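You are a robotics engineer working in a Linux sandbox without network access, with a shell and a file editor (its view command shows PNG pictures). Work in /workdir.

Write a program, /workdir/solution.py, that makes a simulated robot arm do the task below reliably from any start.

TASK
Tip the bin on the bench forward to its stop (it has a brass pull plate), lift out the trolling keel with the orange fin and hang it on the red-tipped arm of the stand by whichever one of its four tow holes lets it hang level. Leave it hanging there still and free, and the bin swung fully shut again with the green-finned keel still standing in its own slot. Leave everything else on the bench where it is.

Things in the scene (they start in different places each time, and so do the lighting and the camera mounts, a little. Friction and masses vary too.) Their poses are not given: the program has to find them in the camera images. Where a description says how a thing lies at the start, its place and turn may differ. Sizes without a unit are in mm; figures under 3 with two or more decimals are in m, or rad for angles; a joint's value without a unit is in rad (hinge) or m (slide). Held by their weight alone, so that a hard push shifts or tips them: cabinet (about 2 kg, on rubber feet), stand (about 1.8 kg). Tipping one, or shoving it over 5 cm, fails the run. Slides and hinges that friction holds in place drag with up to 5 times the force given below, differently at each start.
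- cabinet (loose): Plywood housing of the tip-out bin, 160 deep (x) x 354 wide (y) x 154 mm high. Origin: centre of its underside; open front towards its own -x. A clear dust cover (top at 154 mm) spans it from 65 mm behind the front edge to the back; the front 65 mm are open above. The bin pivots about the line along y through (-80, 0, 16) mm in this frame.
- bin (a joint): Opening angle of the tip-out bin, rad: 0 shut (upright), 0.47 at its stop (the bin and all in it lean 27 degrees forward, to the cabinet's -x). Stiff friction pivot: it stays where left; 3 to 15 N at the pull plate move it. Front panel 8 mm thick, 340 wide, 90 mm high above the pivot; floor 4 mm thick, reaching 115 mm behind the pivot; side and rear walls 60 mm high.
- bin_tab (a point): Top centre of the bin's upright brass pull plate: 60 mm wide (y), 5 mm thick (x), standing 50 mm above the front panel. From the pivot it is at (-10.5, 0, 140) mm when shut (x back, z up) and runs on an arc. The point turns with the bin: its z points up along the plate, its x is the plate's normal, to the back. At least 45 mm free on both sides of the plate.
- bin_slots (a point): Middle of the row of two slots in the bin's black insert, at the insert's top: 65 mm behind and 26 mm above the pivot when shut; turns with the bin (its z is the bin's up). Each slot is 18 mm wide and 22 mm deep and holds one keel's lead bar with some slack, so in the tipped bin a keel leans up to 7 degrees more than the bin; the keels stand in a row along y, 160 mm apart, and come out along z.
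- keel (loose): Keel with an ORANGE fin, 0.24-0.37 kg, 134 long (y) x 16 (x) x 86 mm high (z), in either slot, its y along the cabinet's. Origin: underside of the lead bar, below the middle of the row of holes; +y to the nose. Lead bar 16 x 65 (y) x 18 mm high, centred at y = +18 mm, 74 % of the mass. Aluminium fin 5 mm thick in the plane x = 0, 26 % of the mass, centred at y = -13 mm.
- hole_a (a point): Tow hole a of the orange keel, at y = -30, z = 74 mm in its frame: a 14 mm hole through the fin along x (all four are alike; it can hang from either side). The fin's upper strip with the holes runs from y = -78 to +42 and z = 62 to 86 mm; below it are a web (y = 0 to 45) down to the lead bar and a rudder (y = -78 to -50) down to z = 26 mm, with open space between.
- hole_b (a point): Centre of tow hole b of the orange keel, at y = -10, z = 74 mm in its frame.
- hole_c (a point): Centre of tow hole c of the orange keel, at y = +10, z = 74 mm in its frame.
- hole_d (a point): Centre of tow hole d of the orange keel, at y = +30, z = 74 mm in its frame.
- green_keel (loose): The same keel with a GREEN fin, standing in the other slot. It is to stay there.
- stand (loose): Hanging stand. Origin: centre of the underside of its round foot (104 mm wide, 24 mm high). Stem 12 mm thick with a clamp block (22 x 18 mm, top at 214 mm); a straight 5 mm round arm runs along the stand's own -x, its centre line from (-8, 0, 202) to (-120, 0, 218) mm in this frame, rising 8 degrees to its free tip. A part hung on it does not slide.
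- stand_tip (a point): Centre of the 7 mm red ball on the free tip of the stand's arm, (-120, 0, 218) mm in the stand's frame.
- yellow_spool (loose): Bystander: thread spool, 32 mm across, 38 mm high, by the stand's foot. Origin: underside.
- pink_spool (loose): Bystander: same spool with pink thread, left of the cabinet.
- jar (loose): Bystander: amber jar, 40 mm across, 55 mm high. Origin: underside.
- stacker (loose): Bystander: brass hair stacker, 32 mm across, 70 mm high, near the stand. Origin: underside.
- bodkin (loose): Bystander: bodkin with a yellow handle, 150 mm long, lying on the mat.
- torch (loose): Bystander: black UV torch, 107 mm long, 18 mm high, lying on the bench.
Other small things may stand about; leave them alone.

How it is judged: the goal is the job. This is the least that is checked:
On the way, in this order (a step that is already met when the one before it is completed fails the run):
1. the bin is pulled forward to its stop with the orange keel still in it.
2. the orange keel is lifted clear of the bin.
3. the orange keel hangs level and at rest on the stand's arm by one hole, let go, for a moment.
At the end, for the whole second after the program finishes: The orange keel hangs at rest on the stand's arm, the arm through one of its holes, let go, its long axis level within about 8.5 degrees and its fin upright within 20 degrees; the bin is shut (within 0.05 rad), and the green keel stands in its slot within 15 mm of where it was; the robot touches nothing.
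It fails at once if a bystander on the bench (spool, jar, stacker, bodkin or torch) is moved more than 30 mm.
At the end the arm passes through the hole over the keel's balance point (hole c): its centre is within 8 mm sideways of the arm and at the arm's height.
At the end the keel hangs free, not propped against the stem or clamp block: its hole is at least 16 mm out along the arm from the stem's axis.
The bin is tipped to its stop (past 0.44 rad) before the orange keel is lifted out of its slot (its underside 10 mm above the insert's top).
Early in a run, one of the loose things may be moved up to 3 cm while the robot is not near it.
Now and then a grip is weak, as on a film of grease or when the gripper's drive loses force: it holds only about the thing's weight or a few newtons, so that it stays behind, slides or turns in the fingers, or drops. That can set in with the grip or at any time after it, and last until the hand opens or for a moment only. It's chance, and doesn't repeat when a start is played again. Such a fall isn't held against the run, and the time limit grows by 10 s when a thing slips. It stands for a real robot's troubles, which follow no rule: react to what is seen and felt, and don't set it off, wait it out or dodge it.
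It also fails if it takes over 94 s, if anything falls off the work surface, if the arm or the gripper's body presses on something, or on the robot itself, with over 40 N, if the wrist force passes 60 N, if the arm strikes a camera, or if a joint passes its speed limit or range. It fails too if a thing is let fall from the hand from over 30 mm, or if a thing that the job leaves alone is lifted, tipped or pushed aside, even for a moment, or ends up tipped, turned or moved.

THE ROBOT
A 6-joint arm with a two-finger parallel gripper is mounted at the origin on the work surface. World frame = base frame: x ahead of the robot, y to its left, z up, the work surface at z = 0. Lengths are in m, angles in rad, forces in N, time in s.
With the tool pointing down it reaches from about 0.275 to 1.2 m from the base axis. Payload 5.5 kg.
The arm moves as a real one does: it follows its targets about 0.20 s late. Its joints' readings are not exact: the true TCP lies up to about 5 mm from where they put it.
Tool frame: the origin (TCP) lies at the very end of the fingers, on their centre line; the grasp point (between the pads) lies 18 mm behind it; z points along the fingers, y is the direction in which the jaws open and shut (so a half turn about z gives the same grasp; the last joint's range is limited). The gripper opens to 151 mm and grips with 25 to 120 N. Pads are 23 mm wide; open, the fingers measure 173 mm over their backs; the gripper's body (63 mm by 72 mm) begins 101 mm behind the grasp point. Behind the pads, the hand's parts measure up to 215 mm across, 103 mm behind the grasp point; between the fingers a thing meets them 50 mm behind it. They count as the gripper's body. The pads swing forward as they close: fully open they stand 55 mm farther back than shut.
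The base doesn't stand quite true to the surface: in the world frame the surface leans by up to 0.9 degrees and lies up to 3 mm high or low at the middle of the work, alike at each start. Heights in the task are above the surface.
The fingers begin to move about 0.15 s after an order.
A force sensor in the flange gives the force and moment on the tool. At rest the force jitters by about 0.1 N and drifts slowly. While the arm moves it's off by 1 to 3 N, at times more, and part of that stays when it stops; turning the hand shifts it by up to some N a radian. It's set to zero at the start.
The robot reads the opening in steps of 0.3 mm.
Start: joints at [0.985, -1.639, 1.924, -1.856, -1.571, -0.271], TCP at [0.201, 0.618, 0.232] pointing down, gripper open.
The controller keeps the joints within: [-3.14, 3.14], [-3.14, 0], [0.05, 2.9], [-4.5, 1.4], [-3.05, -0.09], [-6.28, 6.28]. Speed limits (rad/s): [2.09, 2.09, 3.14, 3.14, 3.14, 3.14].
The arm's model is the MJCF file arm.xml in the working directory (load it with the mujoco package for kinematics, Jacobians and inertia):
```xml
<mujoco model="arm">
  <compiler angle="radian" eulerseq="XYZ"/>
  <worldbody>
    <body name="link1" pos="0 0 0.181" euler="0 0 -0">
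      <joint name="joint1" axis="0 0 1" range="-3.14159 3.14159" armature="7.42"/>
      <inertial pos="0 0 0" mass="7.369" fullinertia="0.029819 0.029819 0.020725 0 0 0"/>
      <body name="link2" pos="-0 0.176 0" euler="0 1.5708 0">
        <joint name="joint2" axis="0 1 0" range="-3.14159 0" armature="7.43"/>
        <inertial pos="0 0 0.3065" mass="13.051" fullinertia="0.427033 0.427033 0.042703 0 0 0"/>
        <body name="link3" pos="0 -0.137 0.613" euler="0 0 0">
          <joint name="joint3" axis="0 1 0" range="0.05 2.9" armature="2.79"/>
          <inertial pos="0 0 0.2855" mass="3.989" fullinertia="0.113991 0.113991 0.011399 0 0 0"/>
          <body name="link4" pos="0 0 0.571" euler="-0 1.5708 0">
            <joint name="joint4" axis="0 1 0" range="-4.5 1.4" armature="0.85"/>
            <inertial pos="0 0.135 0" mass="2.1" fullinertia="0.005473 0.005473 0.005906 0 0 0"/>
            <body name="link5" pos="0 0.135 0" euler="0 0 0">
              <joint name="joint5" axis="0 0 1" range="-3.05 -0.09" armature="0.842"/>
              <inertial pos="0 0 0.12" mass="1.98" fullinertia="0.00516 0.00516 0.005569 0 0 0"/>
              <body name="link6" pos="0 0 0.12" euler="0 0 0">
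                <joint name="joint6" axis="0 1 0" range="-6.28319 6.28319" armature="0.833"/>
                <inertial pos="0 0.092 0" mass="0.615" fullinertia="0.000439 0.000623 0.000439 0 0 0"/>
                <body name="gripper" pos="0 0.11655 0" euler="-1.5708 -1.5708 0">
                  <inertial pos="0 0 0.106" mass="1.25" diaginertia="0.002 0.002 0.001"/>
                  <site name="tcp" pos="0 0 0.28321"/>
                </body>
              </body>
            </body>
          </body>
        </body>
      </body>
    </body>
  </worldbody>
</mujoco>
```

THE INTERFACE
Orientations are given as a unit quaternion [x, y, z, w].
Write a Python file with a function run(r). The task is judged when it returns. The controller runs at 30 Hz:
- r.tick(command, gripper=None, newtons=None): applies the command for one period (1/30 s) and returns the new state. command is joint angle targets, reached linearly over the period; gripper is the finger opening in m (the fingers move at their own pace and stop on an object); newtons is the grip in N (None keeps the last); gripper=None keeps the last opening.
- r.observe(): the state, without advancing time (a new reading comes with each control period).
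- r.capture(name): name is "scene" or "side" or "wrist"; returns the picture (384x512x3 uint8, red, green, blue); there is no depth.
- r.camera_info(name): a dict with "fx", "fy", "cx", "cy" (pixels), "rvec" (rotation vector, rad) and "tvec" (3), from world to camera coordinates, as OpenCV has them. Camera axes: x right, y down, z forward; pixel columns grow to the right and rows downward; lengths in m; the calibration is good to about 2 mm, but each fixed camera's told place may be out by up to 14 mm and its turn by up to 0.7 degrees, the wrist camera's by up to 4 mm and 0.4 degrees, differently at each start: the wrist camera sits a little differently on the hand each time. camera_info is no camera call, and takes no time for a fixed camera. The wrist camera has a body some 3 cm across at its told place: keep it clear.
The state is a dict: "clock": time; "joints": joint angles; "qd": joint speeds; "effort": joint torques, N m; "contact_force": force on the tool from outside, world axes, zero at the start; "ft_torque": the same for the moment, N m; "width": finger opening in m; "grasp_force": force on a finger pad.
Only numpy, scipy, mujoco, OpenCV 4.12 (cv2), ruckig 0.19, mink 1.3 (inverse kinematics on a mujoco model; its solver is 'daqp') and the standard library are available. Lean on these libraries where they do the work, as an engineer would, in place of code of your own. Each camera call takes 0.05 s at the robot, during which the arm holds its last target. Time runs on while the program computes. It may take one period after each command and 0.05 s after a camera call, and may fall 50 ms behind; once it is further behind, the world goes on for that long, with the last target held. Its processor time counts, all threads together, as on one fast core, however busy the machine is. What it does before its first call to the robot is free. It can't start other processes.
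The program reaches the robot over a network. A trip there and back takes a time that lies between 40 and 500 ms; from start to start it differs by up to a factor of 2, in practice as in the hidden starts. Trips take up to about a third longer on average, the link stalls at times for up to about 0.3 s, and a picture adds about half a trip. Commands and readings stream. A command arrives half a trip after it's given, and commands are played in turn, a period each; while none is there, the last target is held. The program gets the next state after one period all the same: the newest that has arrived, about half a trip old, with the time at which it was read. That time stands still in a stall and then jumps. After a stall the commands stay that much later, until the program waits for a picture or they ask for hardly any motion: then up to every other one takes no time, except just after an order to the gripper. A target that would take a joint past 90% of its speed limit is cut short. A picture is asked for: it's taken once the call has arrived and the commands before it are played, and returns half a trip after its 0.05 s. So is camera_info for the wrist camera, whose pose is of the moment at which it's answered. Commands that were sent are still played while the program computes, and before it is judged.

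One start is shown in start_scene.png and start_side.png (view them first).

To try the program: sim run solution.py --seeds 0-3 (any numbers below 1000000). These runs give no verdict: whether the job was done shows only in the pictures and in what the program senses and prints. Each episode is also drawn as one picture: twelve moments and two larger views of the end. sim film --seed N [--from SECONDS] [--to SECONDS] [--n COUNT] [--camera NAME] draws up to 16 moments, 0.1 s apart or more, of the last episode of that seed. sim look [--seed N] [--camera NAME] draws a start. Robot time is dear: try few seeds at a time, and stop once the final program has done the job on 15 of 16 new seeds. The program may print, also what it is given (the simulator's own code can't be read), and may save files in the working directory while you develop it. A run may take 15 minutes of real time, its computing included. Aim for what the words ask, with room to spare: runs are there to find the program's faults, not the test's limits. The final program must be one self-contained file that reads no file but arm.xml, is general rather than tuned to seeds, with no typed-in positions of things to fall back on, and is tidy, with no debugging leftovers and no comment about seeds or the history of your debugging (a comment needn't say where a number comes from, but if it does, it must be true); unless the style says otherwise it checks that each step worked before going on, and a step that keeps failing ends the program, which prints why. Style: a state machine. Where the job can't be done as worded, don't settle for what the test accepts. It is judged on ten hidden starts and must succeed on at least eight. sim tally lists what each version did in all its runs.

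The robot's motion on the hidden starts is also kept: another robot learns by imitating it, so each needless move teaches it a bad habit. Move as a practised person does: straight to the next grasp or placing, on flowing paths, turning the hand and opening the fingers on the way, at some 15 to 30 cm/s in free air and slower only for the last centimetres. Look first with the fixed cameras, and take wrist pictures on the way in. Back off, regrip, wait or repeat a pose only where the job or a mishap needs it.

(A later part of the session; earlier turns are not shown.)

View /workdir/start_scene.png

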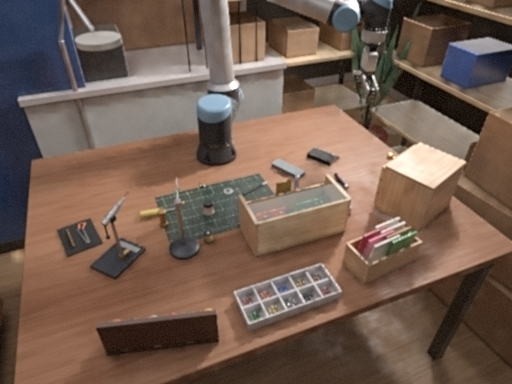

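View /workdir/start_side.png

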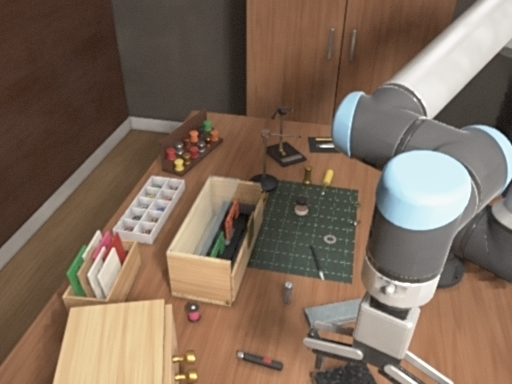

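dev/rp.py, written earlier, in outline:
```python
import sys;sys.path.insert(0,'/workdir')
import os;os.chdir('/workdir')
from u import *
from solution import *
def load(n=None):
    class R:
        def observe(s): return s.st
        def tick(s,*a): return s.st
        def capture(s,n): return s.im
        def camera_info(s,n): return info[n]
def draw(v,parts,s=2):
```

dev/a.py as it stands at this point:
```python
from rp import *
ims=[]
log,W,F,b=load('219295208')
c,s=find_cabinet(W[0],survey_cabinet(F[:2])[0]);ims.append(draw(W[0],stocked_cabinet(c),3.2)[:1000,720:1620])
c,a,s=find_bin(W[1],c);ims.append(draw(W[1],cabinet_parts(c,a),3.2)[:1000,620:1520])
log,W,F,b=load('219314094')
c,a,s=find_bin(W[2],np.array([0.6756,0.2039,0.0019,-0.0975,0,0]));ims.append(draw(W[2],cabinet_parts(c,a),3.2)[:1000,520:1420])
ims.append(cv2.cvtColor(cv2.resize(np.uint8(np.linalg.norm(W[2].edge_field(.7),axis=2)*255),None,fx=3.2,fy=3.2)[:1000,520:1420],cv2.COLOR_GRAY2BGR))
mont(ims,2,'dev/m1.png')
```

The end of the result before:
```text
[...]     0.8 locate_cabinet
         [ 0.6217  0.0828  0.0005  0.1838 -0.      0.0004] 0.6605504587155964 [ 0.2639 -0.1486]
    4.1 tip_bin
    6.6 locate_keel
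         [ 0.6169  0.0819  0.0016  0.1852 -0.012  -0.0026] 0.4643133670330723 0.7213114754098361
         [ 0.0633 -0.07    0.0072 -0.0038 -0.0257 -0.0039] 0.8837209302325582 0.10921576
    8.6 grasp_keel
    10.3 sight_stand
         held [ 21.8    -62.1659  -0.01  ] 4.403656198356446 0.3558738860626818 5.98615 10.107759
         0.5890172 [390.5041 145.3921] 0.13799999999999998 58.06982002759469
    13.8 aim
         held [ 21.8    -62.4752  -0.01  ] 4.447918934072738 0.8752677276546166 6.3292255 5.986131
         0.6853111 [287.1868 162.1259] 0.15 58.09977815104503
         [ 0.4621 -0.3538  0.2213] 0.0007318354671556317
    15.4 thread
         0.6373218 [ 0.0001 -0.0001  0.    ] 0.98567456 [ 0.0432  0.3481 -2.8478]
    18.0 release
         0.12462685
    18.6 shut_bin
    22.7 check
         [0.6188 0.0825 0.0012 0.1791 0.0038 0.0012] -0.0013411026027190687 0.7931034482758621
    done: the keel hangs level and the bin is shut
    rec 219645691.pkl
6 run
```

```bash
cd /workdir; cat > dev/a.py <<'E'
from rp import *
ims=[]
for n,t in (('219577825',9.5),('219610306',9.3),('219635751',10.4),('219620401',9.3)):
  log,W,F,b=load(n);trace(log,b,t,t+2.2,3);print()
  if n!='219620401': ims+=[draw(W[-1],None,1.5)[:480,150:650],draw(F[-2],None,3)[300:780,600:1100],draw(F[-1],None,3)[400:880,400:900]]
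mont(ims,3,'dev/m1.png')
log,W,F,b=load('219584790')
mont([draw(v,None,5)[70*5:305*5,220*5:310*5] for v in W[2:6]],4,'dev/m2.png')
trace(log,b,15.3,17.5,3)
E
python dev/a.py
```

View /workdir/dev/m1.png

View /workdir/dev/m2.png

```text
9.58 [619.2 118.7 103.6] [616.4 118.9 108.9] [-0.8  1.3 -0.3] [0.18 1.38 0.01] 25.9 0.0
9.68 [619.2 118.7 103.6] [618.  118.8 105.6] [-1.1  0.6  0.5] [0.15 1.39 0.  ] 25.9 0.0
9.78 [619.2 118.7 103.6] [618.7 118.7 104.3] [-1.4  0.9  0.2] [0.16 1.4  0.01] 23.5 0.0
9.89 [619.2 118.7 103.6] [619.1 118.7 103.9] [-0.7  0.5  2.3] [0.14 1.06 0.01] 6.3 0.7
9.98 [619.2 118.7 103.6] [620.2 118.6 104.8] [6.6 0.2 1. ] [ 0.02 -1.85 -0.1 ] 2.2 56.4
10.08 [619.1 118.7 103.7] [620.3 118.6 104.8] [6.  0.2 4.2] [ 0.   -2.14 -0.1 ] 2.2 56.8
10.18 [618.5 118.8 105.1] [620.2 118.6 104.7] [3.3 0.3 2. ] [ 0.   -0.95 -0.05] 4.1 18.3
10.28 [616.6 119.  109.2] [619.8 118.6 104.3] [1.1 0.5 2.7] [ 0.03  0.02 -0.04] 5.2 7.5
10.38 [613.5 119.4 115.8] [619.5 118.7 104.5] [1.1 0.1 1.3] [ 0.08  0.18 -0.02] 5.2 7.0
10.48 [609.3 119.9 124.7] [618.6 118.8 106.1] [1.1 0.2 0.9] [ 0.1   0.32 -0.03] 5.2 6.4
10.58 [603.3 120.6 137.5] [616.6 119.  109.8] [0.1 0.7 1.1] [ 0.1   0.76 -0.02] 5.2 4.2
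10.68 [595.5 121.5 154.2] [613.6 119.4 115.8] [-1.4  0.8  0.8] [ 0.14  0.95 -0.02] 4.6 6.1
10.78 [587.4 122.  172.3] [609.5 119.8 124.6] [-1.3  0.2 -0.2] [ 0.16  1.25 -0.  ] 3.8 6.5
10.89 [584.8 122.  178.3] [603.1 120.6 138. ] [-2.2  1.1 -0.4] [0.16 1.4  0.  ] 0.0 0.0
10.97 [584.8 122.  178.3] [597.3 121.2 150.7] [-0.6  1.  -1.3] [0.18 1.45 0.02] 0.0 0.0
11.08 [584.8 122.  178.3] [590.6 121.7 167. ] [-1.2  1.1  1. ] [0.14 1.29 0.01] 0.0 0.0
cap wrist
11.37 [584.8 122.  178.3] [585.3 122.  177.8] [-1.2  0.5  0.1] [0.15 1.32 0.01] 0.0 0.0
cap wrist
cap scene
cap side

9.33 [533.9 160.  102. ] [529.2 159.4 111.6] [-0.  -0.5 -0.5] [-0.05  1.35  0.02] 25.9 0.0
9.43 [533.9 160.  102. ] [531.7 159.7 106.4] [-0.5 -0.5 -1.1] [-0.07  1.34  0.02] 25.9 0.0
9.53 [533.9 160.  102. ] [533.  159.9 103.6] [ 0.5 -0.6 -0.6] [-0.07  1.37  0.03] 25.9 0.0
9.63 [533.9 160.  102. ] [533.6 159.9 102.5] [ 0.4 -0.6  0.2] [-0.06  1.37  0.03] 15.6 0.0
9.73 [533.9 160.  102. ] [534.5 159.9 102.9] [9.8 1.7 0.5] [ 0.72 -2.11  0.2 ] 2.5 56.6
9.83 [533.9 160.  102. ] [534.8 160.  103. ] [5.6 0.4 1.7] [ 0.25 -1.26  0.02] 2.2 58.4
9.93 [533.6 160.  102.8] [534.9 160.  103.1] [5.8 0.5 1.6] [ 0.31 -1.47  0.05] 2.2 58.7
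10.03 [532.1 159.9 105.9] [534.8 160.  102.9] [5.7 0.4 0.5] [ 0.27 -1.04  0.07] 3.5 24.4
10.13 [529.3 159.7 111.8] [534.6 159.9 103.1] [ 6.2  0.2 -0.3] [ 0.13 -1.19  0.01] 3.5 23.5
10.23 [525.5 159.5 119.7] [533.9 159.9 104.5] [ 6.6 -0.2 -0.8] [ 0.08 -1.11 -0.04] 3.5 22.5
10.33 [520.1 159.3 131.1] [532.1 159.8 107.9] [ 6.1 -0.1 -1. ] [ 0.06 -0.58 -0.02] 3.5 20.5
10.43 [512.7 158.9 146.7] [529.1 159.7 113.2] [ 2.8  0.  -1.1] [-0.01  0.48 -0.  ] 3.5 17.7
10.53 [504.4 158.3 164.5] [524.9 159.5 121.3] [ 1.  -0.1 -1.1] [-0.04  1.11  0.01] 2.5 22.2
10.63 [499.2 157.4 176.7] [519.3 159.2 132.9] [-0.1 -1.  -1.5] [-0.08  1.36  0.01] 0.0 0.0
10.72 [499.2 157.4 176.7] [513.  158.8 146.4] [-1.3 -1.8 -1.3] [-0.07  1.41  0.02] 0.0 0.0
10.83 [499.2 157.4 176.7] [505.9 158.1 163.3] [1.5 0.1 1.3] [-0.09  1.25  0.01] 0.0 0.0
cap wrist
11.14 [499.2 157.4 176.7] [499.7 157.5 176.3] [ 0.6 -0.4 -0.4] [-0.08  1.28  0.01] 0.0 0.0
cap wrist
cap scene
cap side

10.46 [549.9  33.3 103.5] [547.5  33.2 108.1] [-1.  -1.  -1.5] [ 0.04  1.37 -0.05] 25.9 0.0
10.55 [549.9  33.3 103.5] [548.8  33.3 105.3] [-1.7 -0.9 -1. ] [ 0.01  1.4  -0.05] 25.9 0.0
10.66 [549.9  33.3 103.5] [549.5  33.3 104.1] [-1.4 -1.  -1.7] [ 0.03  1.38 -0.03] 19.7 0.0
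10.76 [549.9  33.3 103.5] [549.9  33.3 103.9] [ 1.2 -2.3  4.2] [-0.46 -1.47 -0.4 ] 4.1 20.4
10.86 [549.9  33.3 103.5] [550.8  33.2 104.8] [6.8 0.7 0.1] [ 0.62 -2.16  0.07] 2.2 56.6
10.96 [549.7  33.3 103.9] [551.   33.2 104.8] [6.9 1.1 0.6] [ 0.65 -2.3   0.09] 2.2 56.5
11.06 [548.7  33.3 106. ] [550.8  33.2 104.7] [4.1 0.3 1.8] [ 0.3  -1.39 -0.01] 3.8 20.0
11.16 [546.3  33.3 111.1] [550.7  33.2 104.6] [3.9 0.  1.4] [ 0.35 -1.23  0.03] 4.1 17.2
11.26 [542.8  33.3 118.3] [550.5  33.1 104.8] [ 4.7 -0.1  0.3] [ 0.11 -1.2  -0.08] 4.1 17.1
11.36 [538.   33.3 128.3] [549.7  33.1 106.3] [ 4.  -1.2 -0.3] [ 0.09 -0.97 -0.1 ] 4.1 16.5
11.46 [531.2  33.3 142.6] [547.7  33.2 109.7] [ 2.6 -0.5 -0.8] [ 0.09 -0.17 -0.08] 4.1 14.3
11.56 [523.   33.1 159.9] [544.6  33.2 115.3] [ 0.7 -0.6 -1.6] [ 0.06  0.66 -0.07] 4.1 11.7
11.66 [515.   32.5 178. ] [540.4  33.2 123.6] [-0.4 -1.3 -3.7] [ 0.05  1.22 -0.06] 2.7 16.8
11.76 [512.6  32.  184.1] [534.6  33.2 135.5] [-1.   0.6 -3.5] [ 0.05  1.4  -0.03] 0.0 0.0
11.86 [512.6  32.  184.1] [527.6  32.9 150.6] [-0.8 -0.1 -4.1] [ 0.05  1.45 -0.04] 0.0 0.0
11.95 [512.6  32.  184.1] [521.1  32.4 165.7] [-0.4 -1.9 -0.3] [ 0.02  1.35 -0.03] 0.0 0.0
cap wrist
12.35 [512.6  32.  184.1] [512.9  32.  183.9] [-1.  -0.3 -1.9] [ 0.03  1.27 -0.04] 0.0 0.0
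cap wrist
cap scene
cap side

9.37 [570.5 143.6  99.7] [567.5 144.  105.4] [-1.9  0.3 -0.9] [0.25 1.36 0.02] 25.9 0.0
9.47 [570.5 143.6  99.7] [569.2 143.7 101.8] [-1.6  0.2 -1. ] [0.26 1.35 0.02] 25.9 0.0
9.57 [570.5 143.6  99.7] [570.  143.6 100.5] [-2.  -0.1 -0.2] [0.26 1.36 0.01] 25.4 0.0
9.68 [570.5 143.6  99.7] [570.3 143.6 100. ] [-1.6  0.3  0.1] [0.27 1.35 0.01] 9.0 0.0
9.78 [570.5 143.6  99.7] [571.2 143.4 100.6] [ 2.4 -1.   2.1] [-0.39 -0.73 -0.19] 2.5 61.9
9.88 [570.4 143.6  99.8] [571.3 143.4 100.6] [ 1.5 -1.1  3.4] [-0.49 -0.52 -0.23] 2.5 62.1
9.97 [569.8 143.7 101.2] [571.3 143.4 100.6] [ 1.5 -0.2  1.6] [-0.03 -0.19 -0.01] 3.0 36.8
10.07 [567.9 144.1 105.3] [571.1 143.5 100.5] [ 1.6 -0.4  1.6] [-0.12 -0.34 -0.04] 4.6 11.2
10.18 [564.8 144.7 111.8] [570.7 143.6 100.9] [ 1.9 -0.3  1.4] [-0.02 -0.29  0.01] 4.6 10.4
10.27 [560.6 145.6 120.7] [569.8 143.7 102.8] [ 3.  -0.7  0.8] [ 0.   -0.26  0.  ] 4.6 10.0
10.38 [554.5 146.9 133.5] [567.5 144.2 107.4] [ 1.1  0.1 -0.6] [ 0.05  0.15 -0.  ] 4.6 8.6
10.47 [546.7 148.4 150.1] [564.1 144.9 113.8] [ 4.   0.  -5.6] [-0.12  0.16 -0.15] 2.2 49.5
10.57 [538.5 149.7 168.1] [559.4 145.7 123.2] [ 3.3 -0.7 -5.8] [-0.06  0.43 -0.14] 2.2 49.7
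10.68 [531.2 149.9 186.3] [553.2 147.  136.2] [-2.   1.6 -2.5] [0.48 2.41 0.13] 2.2 49.9
10.77 [524.6 148.9 204.8] [546.2 148.4 150.2] [-2.8  0.4 -5.2] [0.39 2.3  0.06] 2.2 49.9
10.87 [518.3 147.1 222.9] [538.9 149.3 167. ] [-3.1  0.9 -4.5] [0.32 2.1  0.02] 2.2 49.9
10.97 [511.9 140.4 237.2] [531.7 149.4 186.1] [-0.8  1.2 -5.1] [0.28 1.88 0.  ] 2.2 49.8
11.07 [505.3 124.2 243.9] [526.1 148.4 202.6] [-2.2  0.9 -2.6] [0.26 1.52 0.03] 2.2 49.8
11.17 [498.5 100.2 244.5] [519.9 145.  219.7] [-0.7  3.  -2.2] [0.37 1.05 0.07] 2.2 49.8
11.27 [491.7  74.1 243.4] [513.3 136.  232.8] [ 1.4  1.4 -2.6] [0.43 0.73 0.07] 2.2 49.8
11.38 [484.9  48.  242.3] [505.8 117.9 240.2] [-0.4  1.4 -1.3] [0.27 0.64 0.05] 2.2 49.8
11.47 [478.1  21.9 241.2] [499.4  97.6 242.2] [ 0.1  2.  -3.7] [0.1  0.63 0.03] 2.2 49.8

15.37 [ 451.9 -249.8  208.7] [ 451.7 -249.6  208.4] [-0.3  0.3 -3. ] [-0.14  0.04  0.  ] 2.2 56.8
15.47 [ 452.2 -249.7  209. ] [ 451.7 -249.6  208.4] [-0.5  0.2 -2.8] [-0.13  0.04 -0.01] 2.2 56.8
15.57 [ 453.6 -249.6  210.1] [ 451.7 -249.6  208.4] [-0.5  0.5 -3.2] [-0.13  0.03  0.  ] 2.2 56.8
15.68 [ 456.1 -249.3  212.1] [ 451.8 -249.6  208.5] [-0.   0.  -3.1] [-0.13  0.05 -0.01] 2.2 56.8
15.78 [ 459.1 -248.9  214.6] [ 452.3 -249.4  208.9] [-0.1  0.3 -3.1] [-0.12  0.07  0.  ] 2.2 56.8
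15.88 [ 462.1 -248.7  216.8] [ 453.8 -249.2  210. ] [-0.5 -0.2 -4. ] [-0.16  0.09  0.01] 2.2 56.8
15.97 [ 464.8 -248.8  218. ] [ 456.  -249.   211.9] [-0.5  0.6 -3.1] [-0.25  0.11 -0.01] 2.2 56.8
16.07 [ 467.  -249.3  218.2] [ 458.6 -248.8  213.9] [-1.1  0.7 -3.1] [-0.33  0.11 -0.  ] 2.2 56.8
16.17 [ 469.1 -249.9  218. ] [ 461.4 -248.7  215.8] [-1.1 -0.3 -2.9] [-0.38  0.13 -0.  ] 2.2 56.8
16.27 [ 471.2 -250.6  217.7] [ 464.  -248.8  217.1] [ 0.1 -0.4 -3.4] [-0.41  0.12  0.01] 2.2 56.8
16.38 [ 473.3 -251.3  217.3] [ 466.5 -249.2  217.6] [-0.5  0.2 -2.8] [-0.44  0.13 -0.  ] 2.2 56.8
16.48 [ 475.3 -251.9  217. ] [ 468.4 -249.7  217.4] [-4.7  1.6 -1.5] [0.16 1.89 0.27] 2.2 56.8
16.57 [ 475.2 -251.9  217.1] [ 470.4 -250.2  217.1] [-4.7  2.1 -1.4] [0.26 2.04 0.3 ] 2.2 56.8
16.68 [ 474.  -251.5  217.2] [ 472.5 -250.9  216.9] [-3.5  1.6 -2.7] [-0.02  1.52  0.21] 2.2 56.7
16.77 [ 471.4 -250.6  217.5] [ 473.8 -251.3  216.6] [-2.5  0.5 -4.8] [-0.31  1.11  0.14] 2.2 56.5
16.88 [ 467.8 -249.5  218. ] [ 474.  -251.3  216.5] [-1.9  0.8 -5.5] [-0.47  0.86  0.09] 2.2 56.5
16.98 [ 463.6 -248.2  218.6] [ 472.9 -250.9  216.6] [-2.2  0.1 -5.6] [-0.42  0.84  0.11] 2.2 56.5
17.05 [ 455.  -246.8  220.1] [ 471.2 -250.4  216.8] [-2.4  0.1 -4.8] [-0.35  1.04  0.14] 2.2 56.6
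17.05 [ 437.7 -245.   223.4] [ 471.2 -250.4  216.8] [-2.4  0.1 -4.8] [-0.35  1.04  0.14] 2.2 56.6
17.27 [ 413.4 -242.9  228.1] [ 464.3 -248.4  218.2] [-0.7  0.6 -2.8] [-0.44  0.23 -0.  ] 2.2 56.9
17.37 [ 390.5 -241.1  232.7] [ 462.2 -247.9  218.5] [ 0.3  0.2 -3.1] [-0.47 -0.04 -0.01] 2.2 57.0
17.48 [ 376.7 -239.9  235.4] [ 456.  -246.9  219.6] [ 2.3  0.6 -4.6] [-0.46 -0.22 -0.04] 2.2 57.0
```

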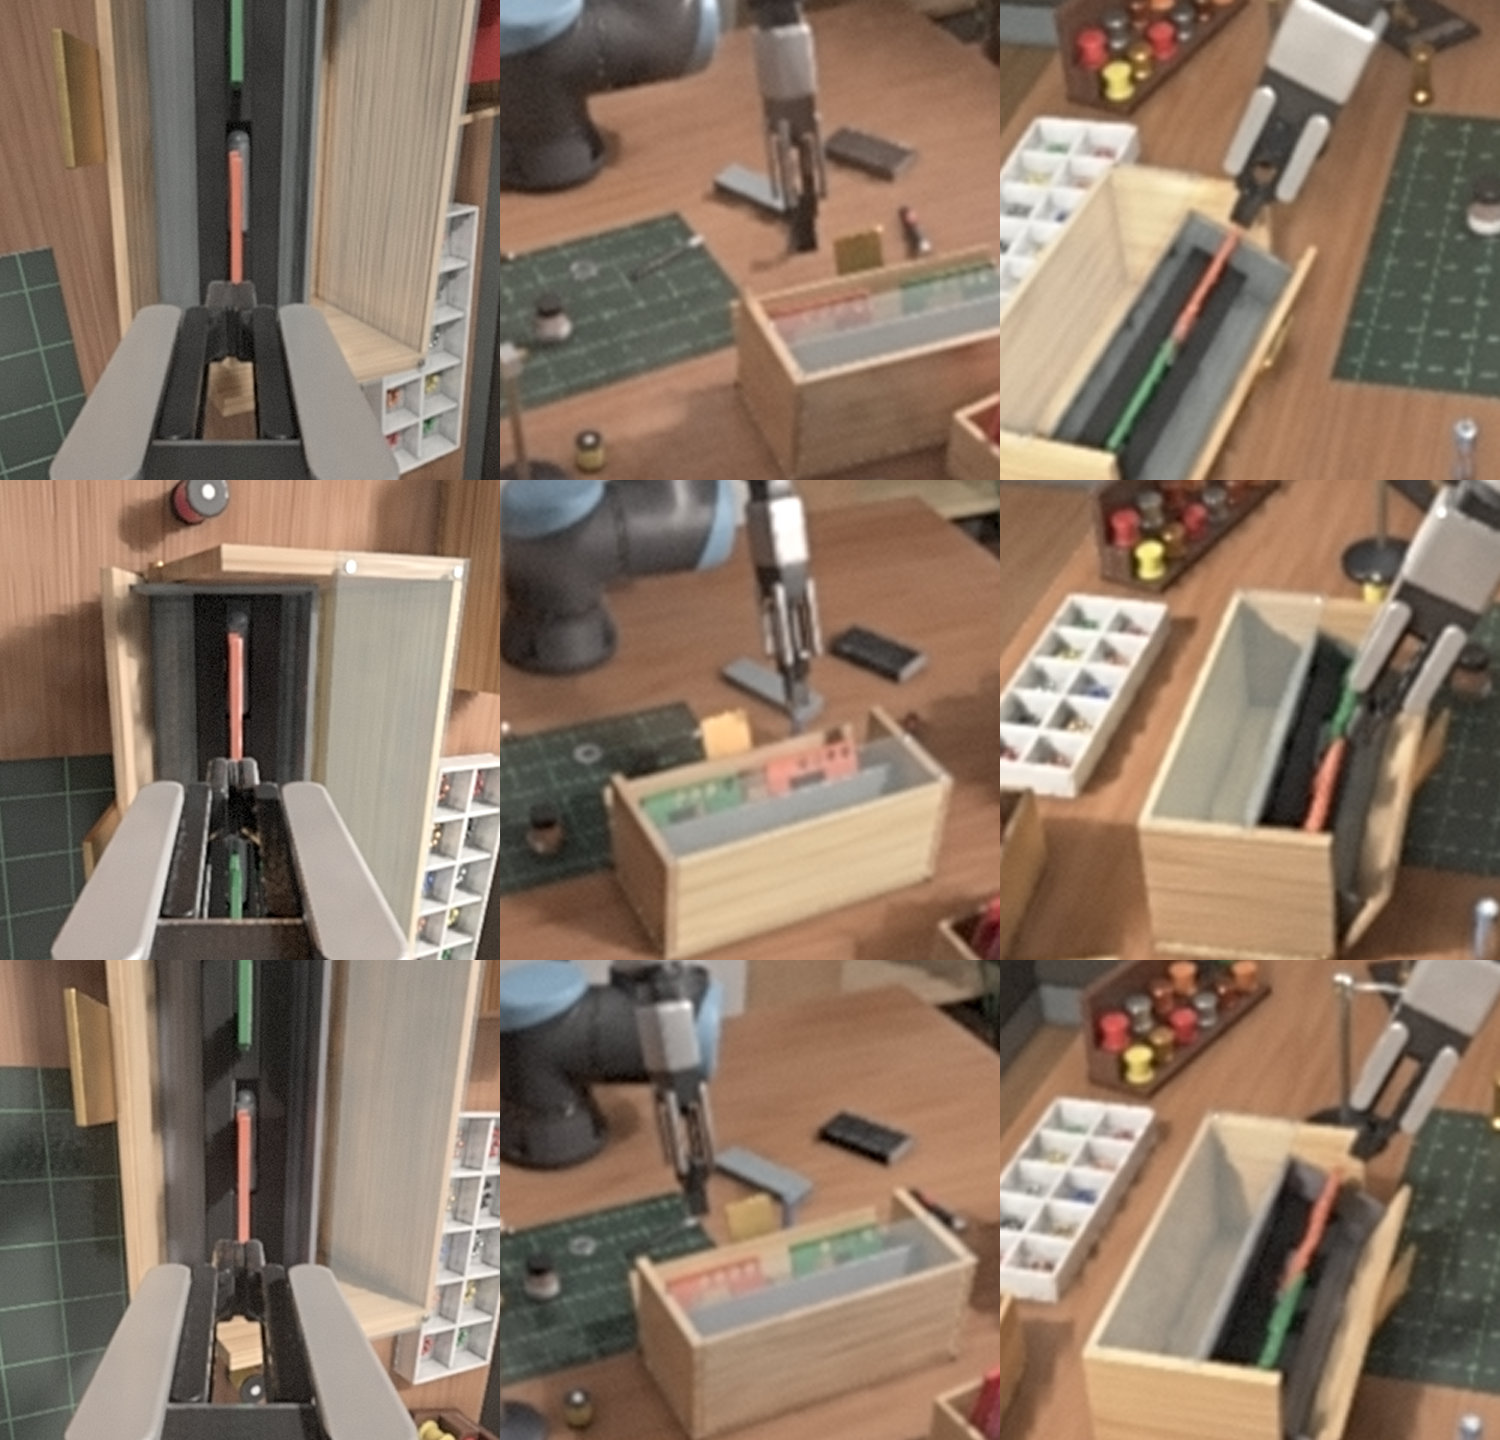

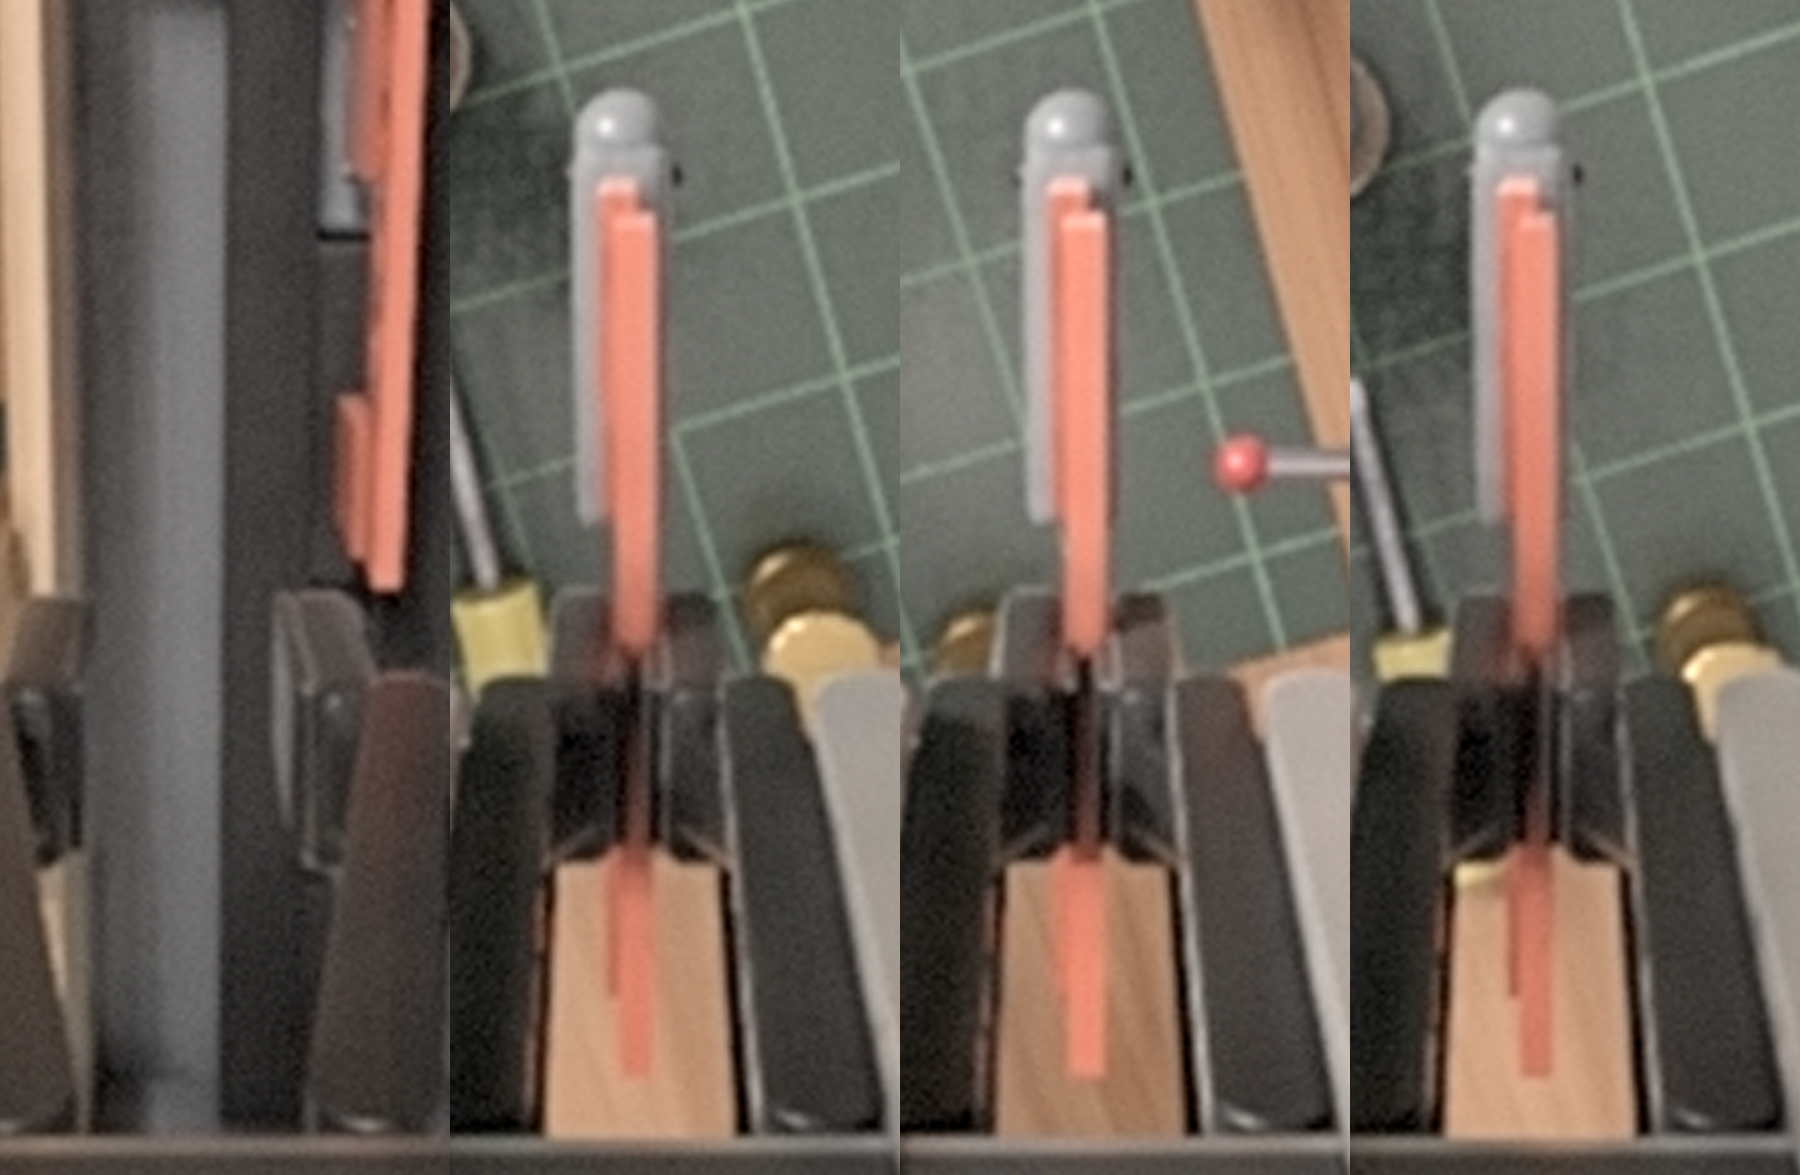

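```bash
cd /workdir; sim film --seed 6 --from 19.8 --to 23 --n 12 --camera side
```

```text
picture: /workdir/pics/part_0_6.png
```

View /workdir/pics/part_0_6.png

```bash
cd /workdir; cat > dev/a.py <<'E'
from rp import *
log,W,F,b=load('219584790')
mont([draw(v,None,1.5)[:480,250:] for v in W[3:9]],3,'dev/m2.png')
trace(log,b,20.8,22.6,2)
E
python dev/a.py
```

View /workdir/dev/m2.png

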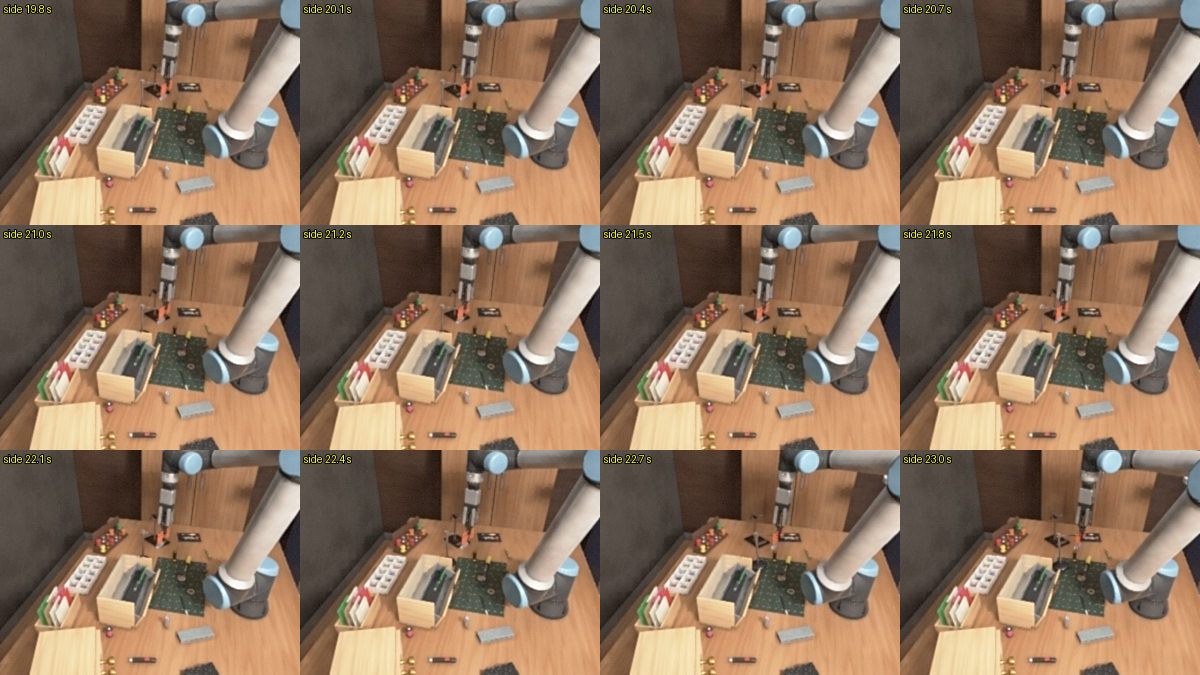

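```text
20.84 [ 470.8 -246.7  214.6] [ 458.7 -244.6  210.5] [-0.6 -0.2 -2.4] [-0.47  0.16 -0.01] 2.2 56.9
20.91 [ 472.2 -247.2  214.4] [ 460.7 -244.6  211.8] [-0.8  0.2 -2.8] [-0.42  0.16 -0.01] 2.2 56.9
20.98 [ 473.5 -247.7  214.2] [ 462.6 -244.8  212.9] [-0.5  0.9 -2.7] [-0.43  0.17 -0.02] 2.2 56.9
21.04 [ 474.9 -248.2  214. ] [ 464.4 -245.   213.8] [-0.4 -0.6 -3.1] [-0.42  0.15 -0.  ] 2.2 56.9
21.11 [ 476.3 -248.7  213.8] [ 466.  -245.3  214.2] [ 0.  -0.5 -2.6] [-0.43  0.14 -0.01] 2.2 56.9
21.18 [ 477.6 -249.2  213.6] [ 467.5 -245.7  214.4] [-0.3  0.1 -3.5] [-0.44  0.14  0.  ] 2.2 56.9
21.23 [ 479.1 -249.8  213.3] [ 468.6 -246.   214.3] [-4.3  1.6 -2.3] [0.01 1.77 0.24] 2.2 56.8
21.30 [ 479.  -249.7  213.4] [ 469.8 -246.3  214. ] [-3.8  1.8 -2.7] [0.04 1.65 0.23] 2.2 56.7
21.38 [ 478.7 -249.6  213.4] [ 471.4 -246.8  213.9] [-2.   1.  -4.2] [-0.33  1.15  0.14] 2.2 56.6
21.44 [ 477.8 -249.3  213.5] [ 472.8 -247.3  213.6] [-1.2  0.6 -5.4] [-0.49  0.83  0.08] 2.2 56.5
21.51 [ 476.2 -248.7  213.7] [ 474.2 -247.8  213.4] [-1.   0.8 -6.4] [-0.53  0.7   0.07] 2.2 56.5
21.57 [ 474.1 -247.9  214. ] [ 475.4 -248.2  213.1] [-1.6  0.1 -6.2] [-0.56  0.68  0.06] 2.2 56.5
21.64 [ 471.6 -247.   214.3] [ 476.8 -248.7  212.9] [-0.2  0.2 -7.1] [-0.76  0.34  0.02] 2.2 56.5
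21.71 [ 469.2 -246.1  214.7] [ 477.5 -249.   212.8] [-0.9  0.6 -6.2] [-0.6   0.6   0.08] 2.2 56.6
21.77 [ 466.6 -245.2  215. ] [ 477.6 -249.   212.8] [-1.   0.3 -6.3] [-0.63  0.54  0.06] 2.2 56.6
21.84 [ 463.3 -244.2  215.5] [ 477.2 -248.9  212.8] [ 1.5 -0.4 -9.1] [-1.11 -0.26 -0.09] 2.2 56.4
21.91 [ 457.5 -243.   216.5] [ 476.1 -248.4  212.8] [  3.5  -0.7 -11.6] [-1.49 -0.98 -0.2 ] 2.2 56.5
21.98 [ 447.8 -241.6  218.4] [ 474.4 -247.8  213. ] [  2.6  -0.1 -11.7] [-1.31 -0.67 -0.14] 2.2 56.5
22.04 [ 434.1 -239.8  221.1] [ 472.4 -247.   213.3] [  2.6  -0.9 -11.6] [-1.3  -0.62 -0.14] 2.2 56.5
22.10 [ 417.7 -237.8  224.3] [ 470.4 -246.3  213.6] [  2.2  -0.6 -11.7] [-1.29 -0.6  -0.14] 2.2 56.5
22.18 [ 401.3 -235.9  227.5] [ 467.5 -245.3  214. ] [  2.9  -0.8 -11.7] [-1.34 -0.76 -0.17] 2.2 56.5
22.24 [ 387.8 -234.3  230.2] [ 464.  -244.3  214.5] [  3.5  -0.9 -12. ] [-1.43 -1.01 -0.21] 2.2 56.5
22.31 [ 378.9 -233.3  231.9] [ 458.5 -243.2  215.5] [  3.4  -0.8 -13.1] [-1.53 -1.25 -0.24] 2.2 56.5
22.38 [ 374.8 -232.8  232.8] [ 450.1 -241.9  217.1] [  5.4  -2.3 -13.7] [-1.52 -1.24 -0.23] 2.2 56.5
22.44 [ 373.6 -232.7  233. ] [ 438.6 -240.4  219.2] [  3.5  -0.9 -13.1] [-1.44 -1.18 -0.22] 2.2 56.5
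22.51 [ 373.6 -232.6  233. ] [ 424.9 -238.9  222.1] [  3.   -0.6 -12.1] [-1.29 -0.74 -0.17] 2.2 56.5
22.57 [ 373.6 -232.6  233. ] [ 410.6 -237.2  225. ] [  1.4  -0.5 -11.1] [-1.08 -0.18 -0.06] 2.2 56.5
```

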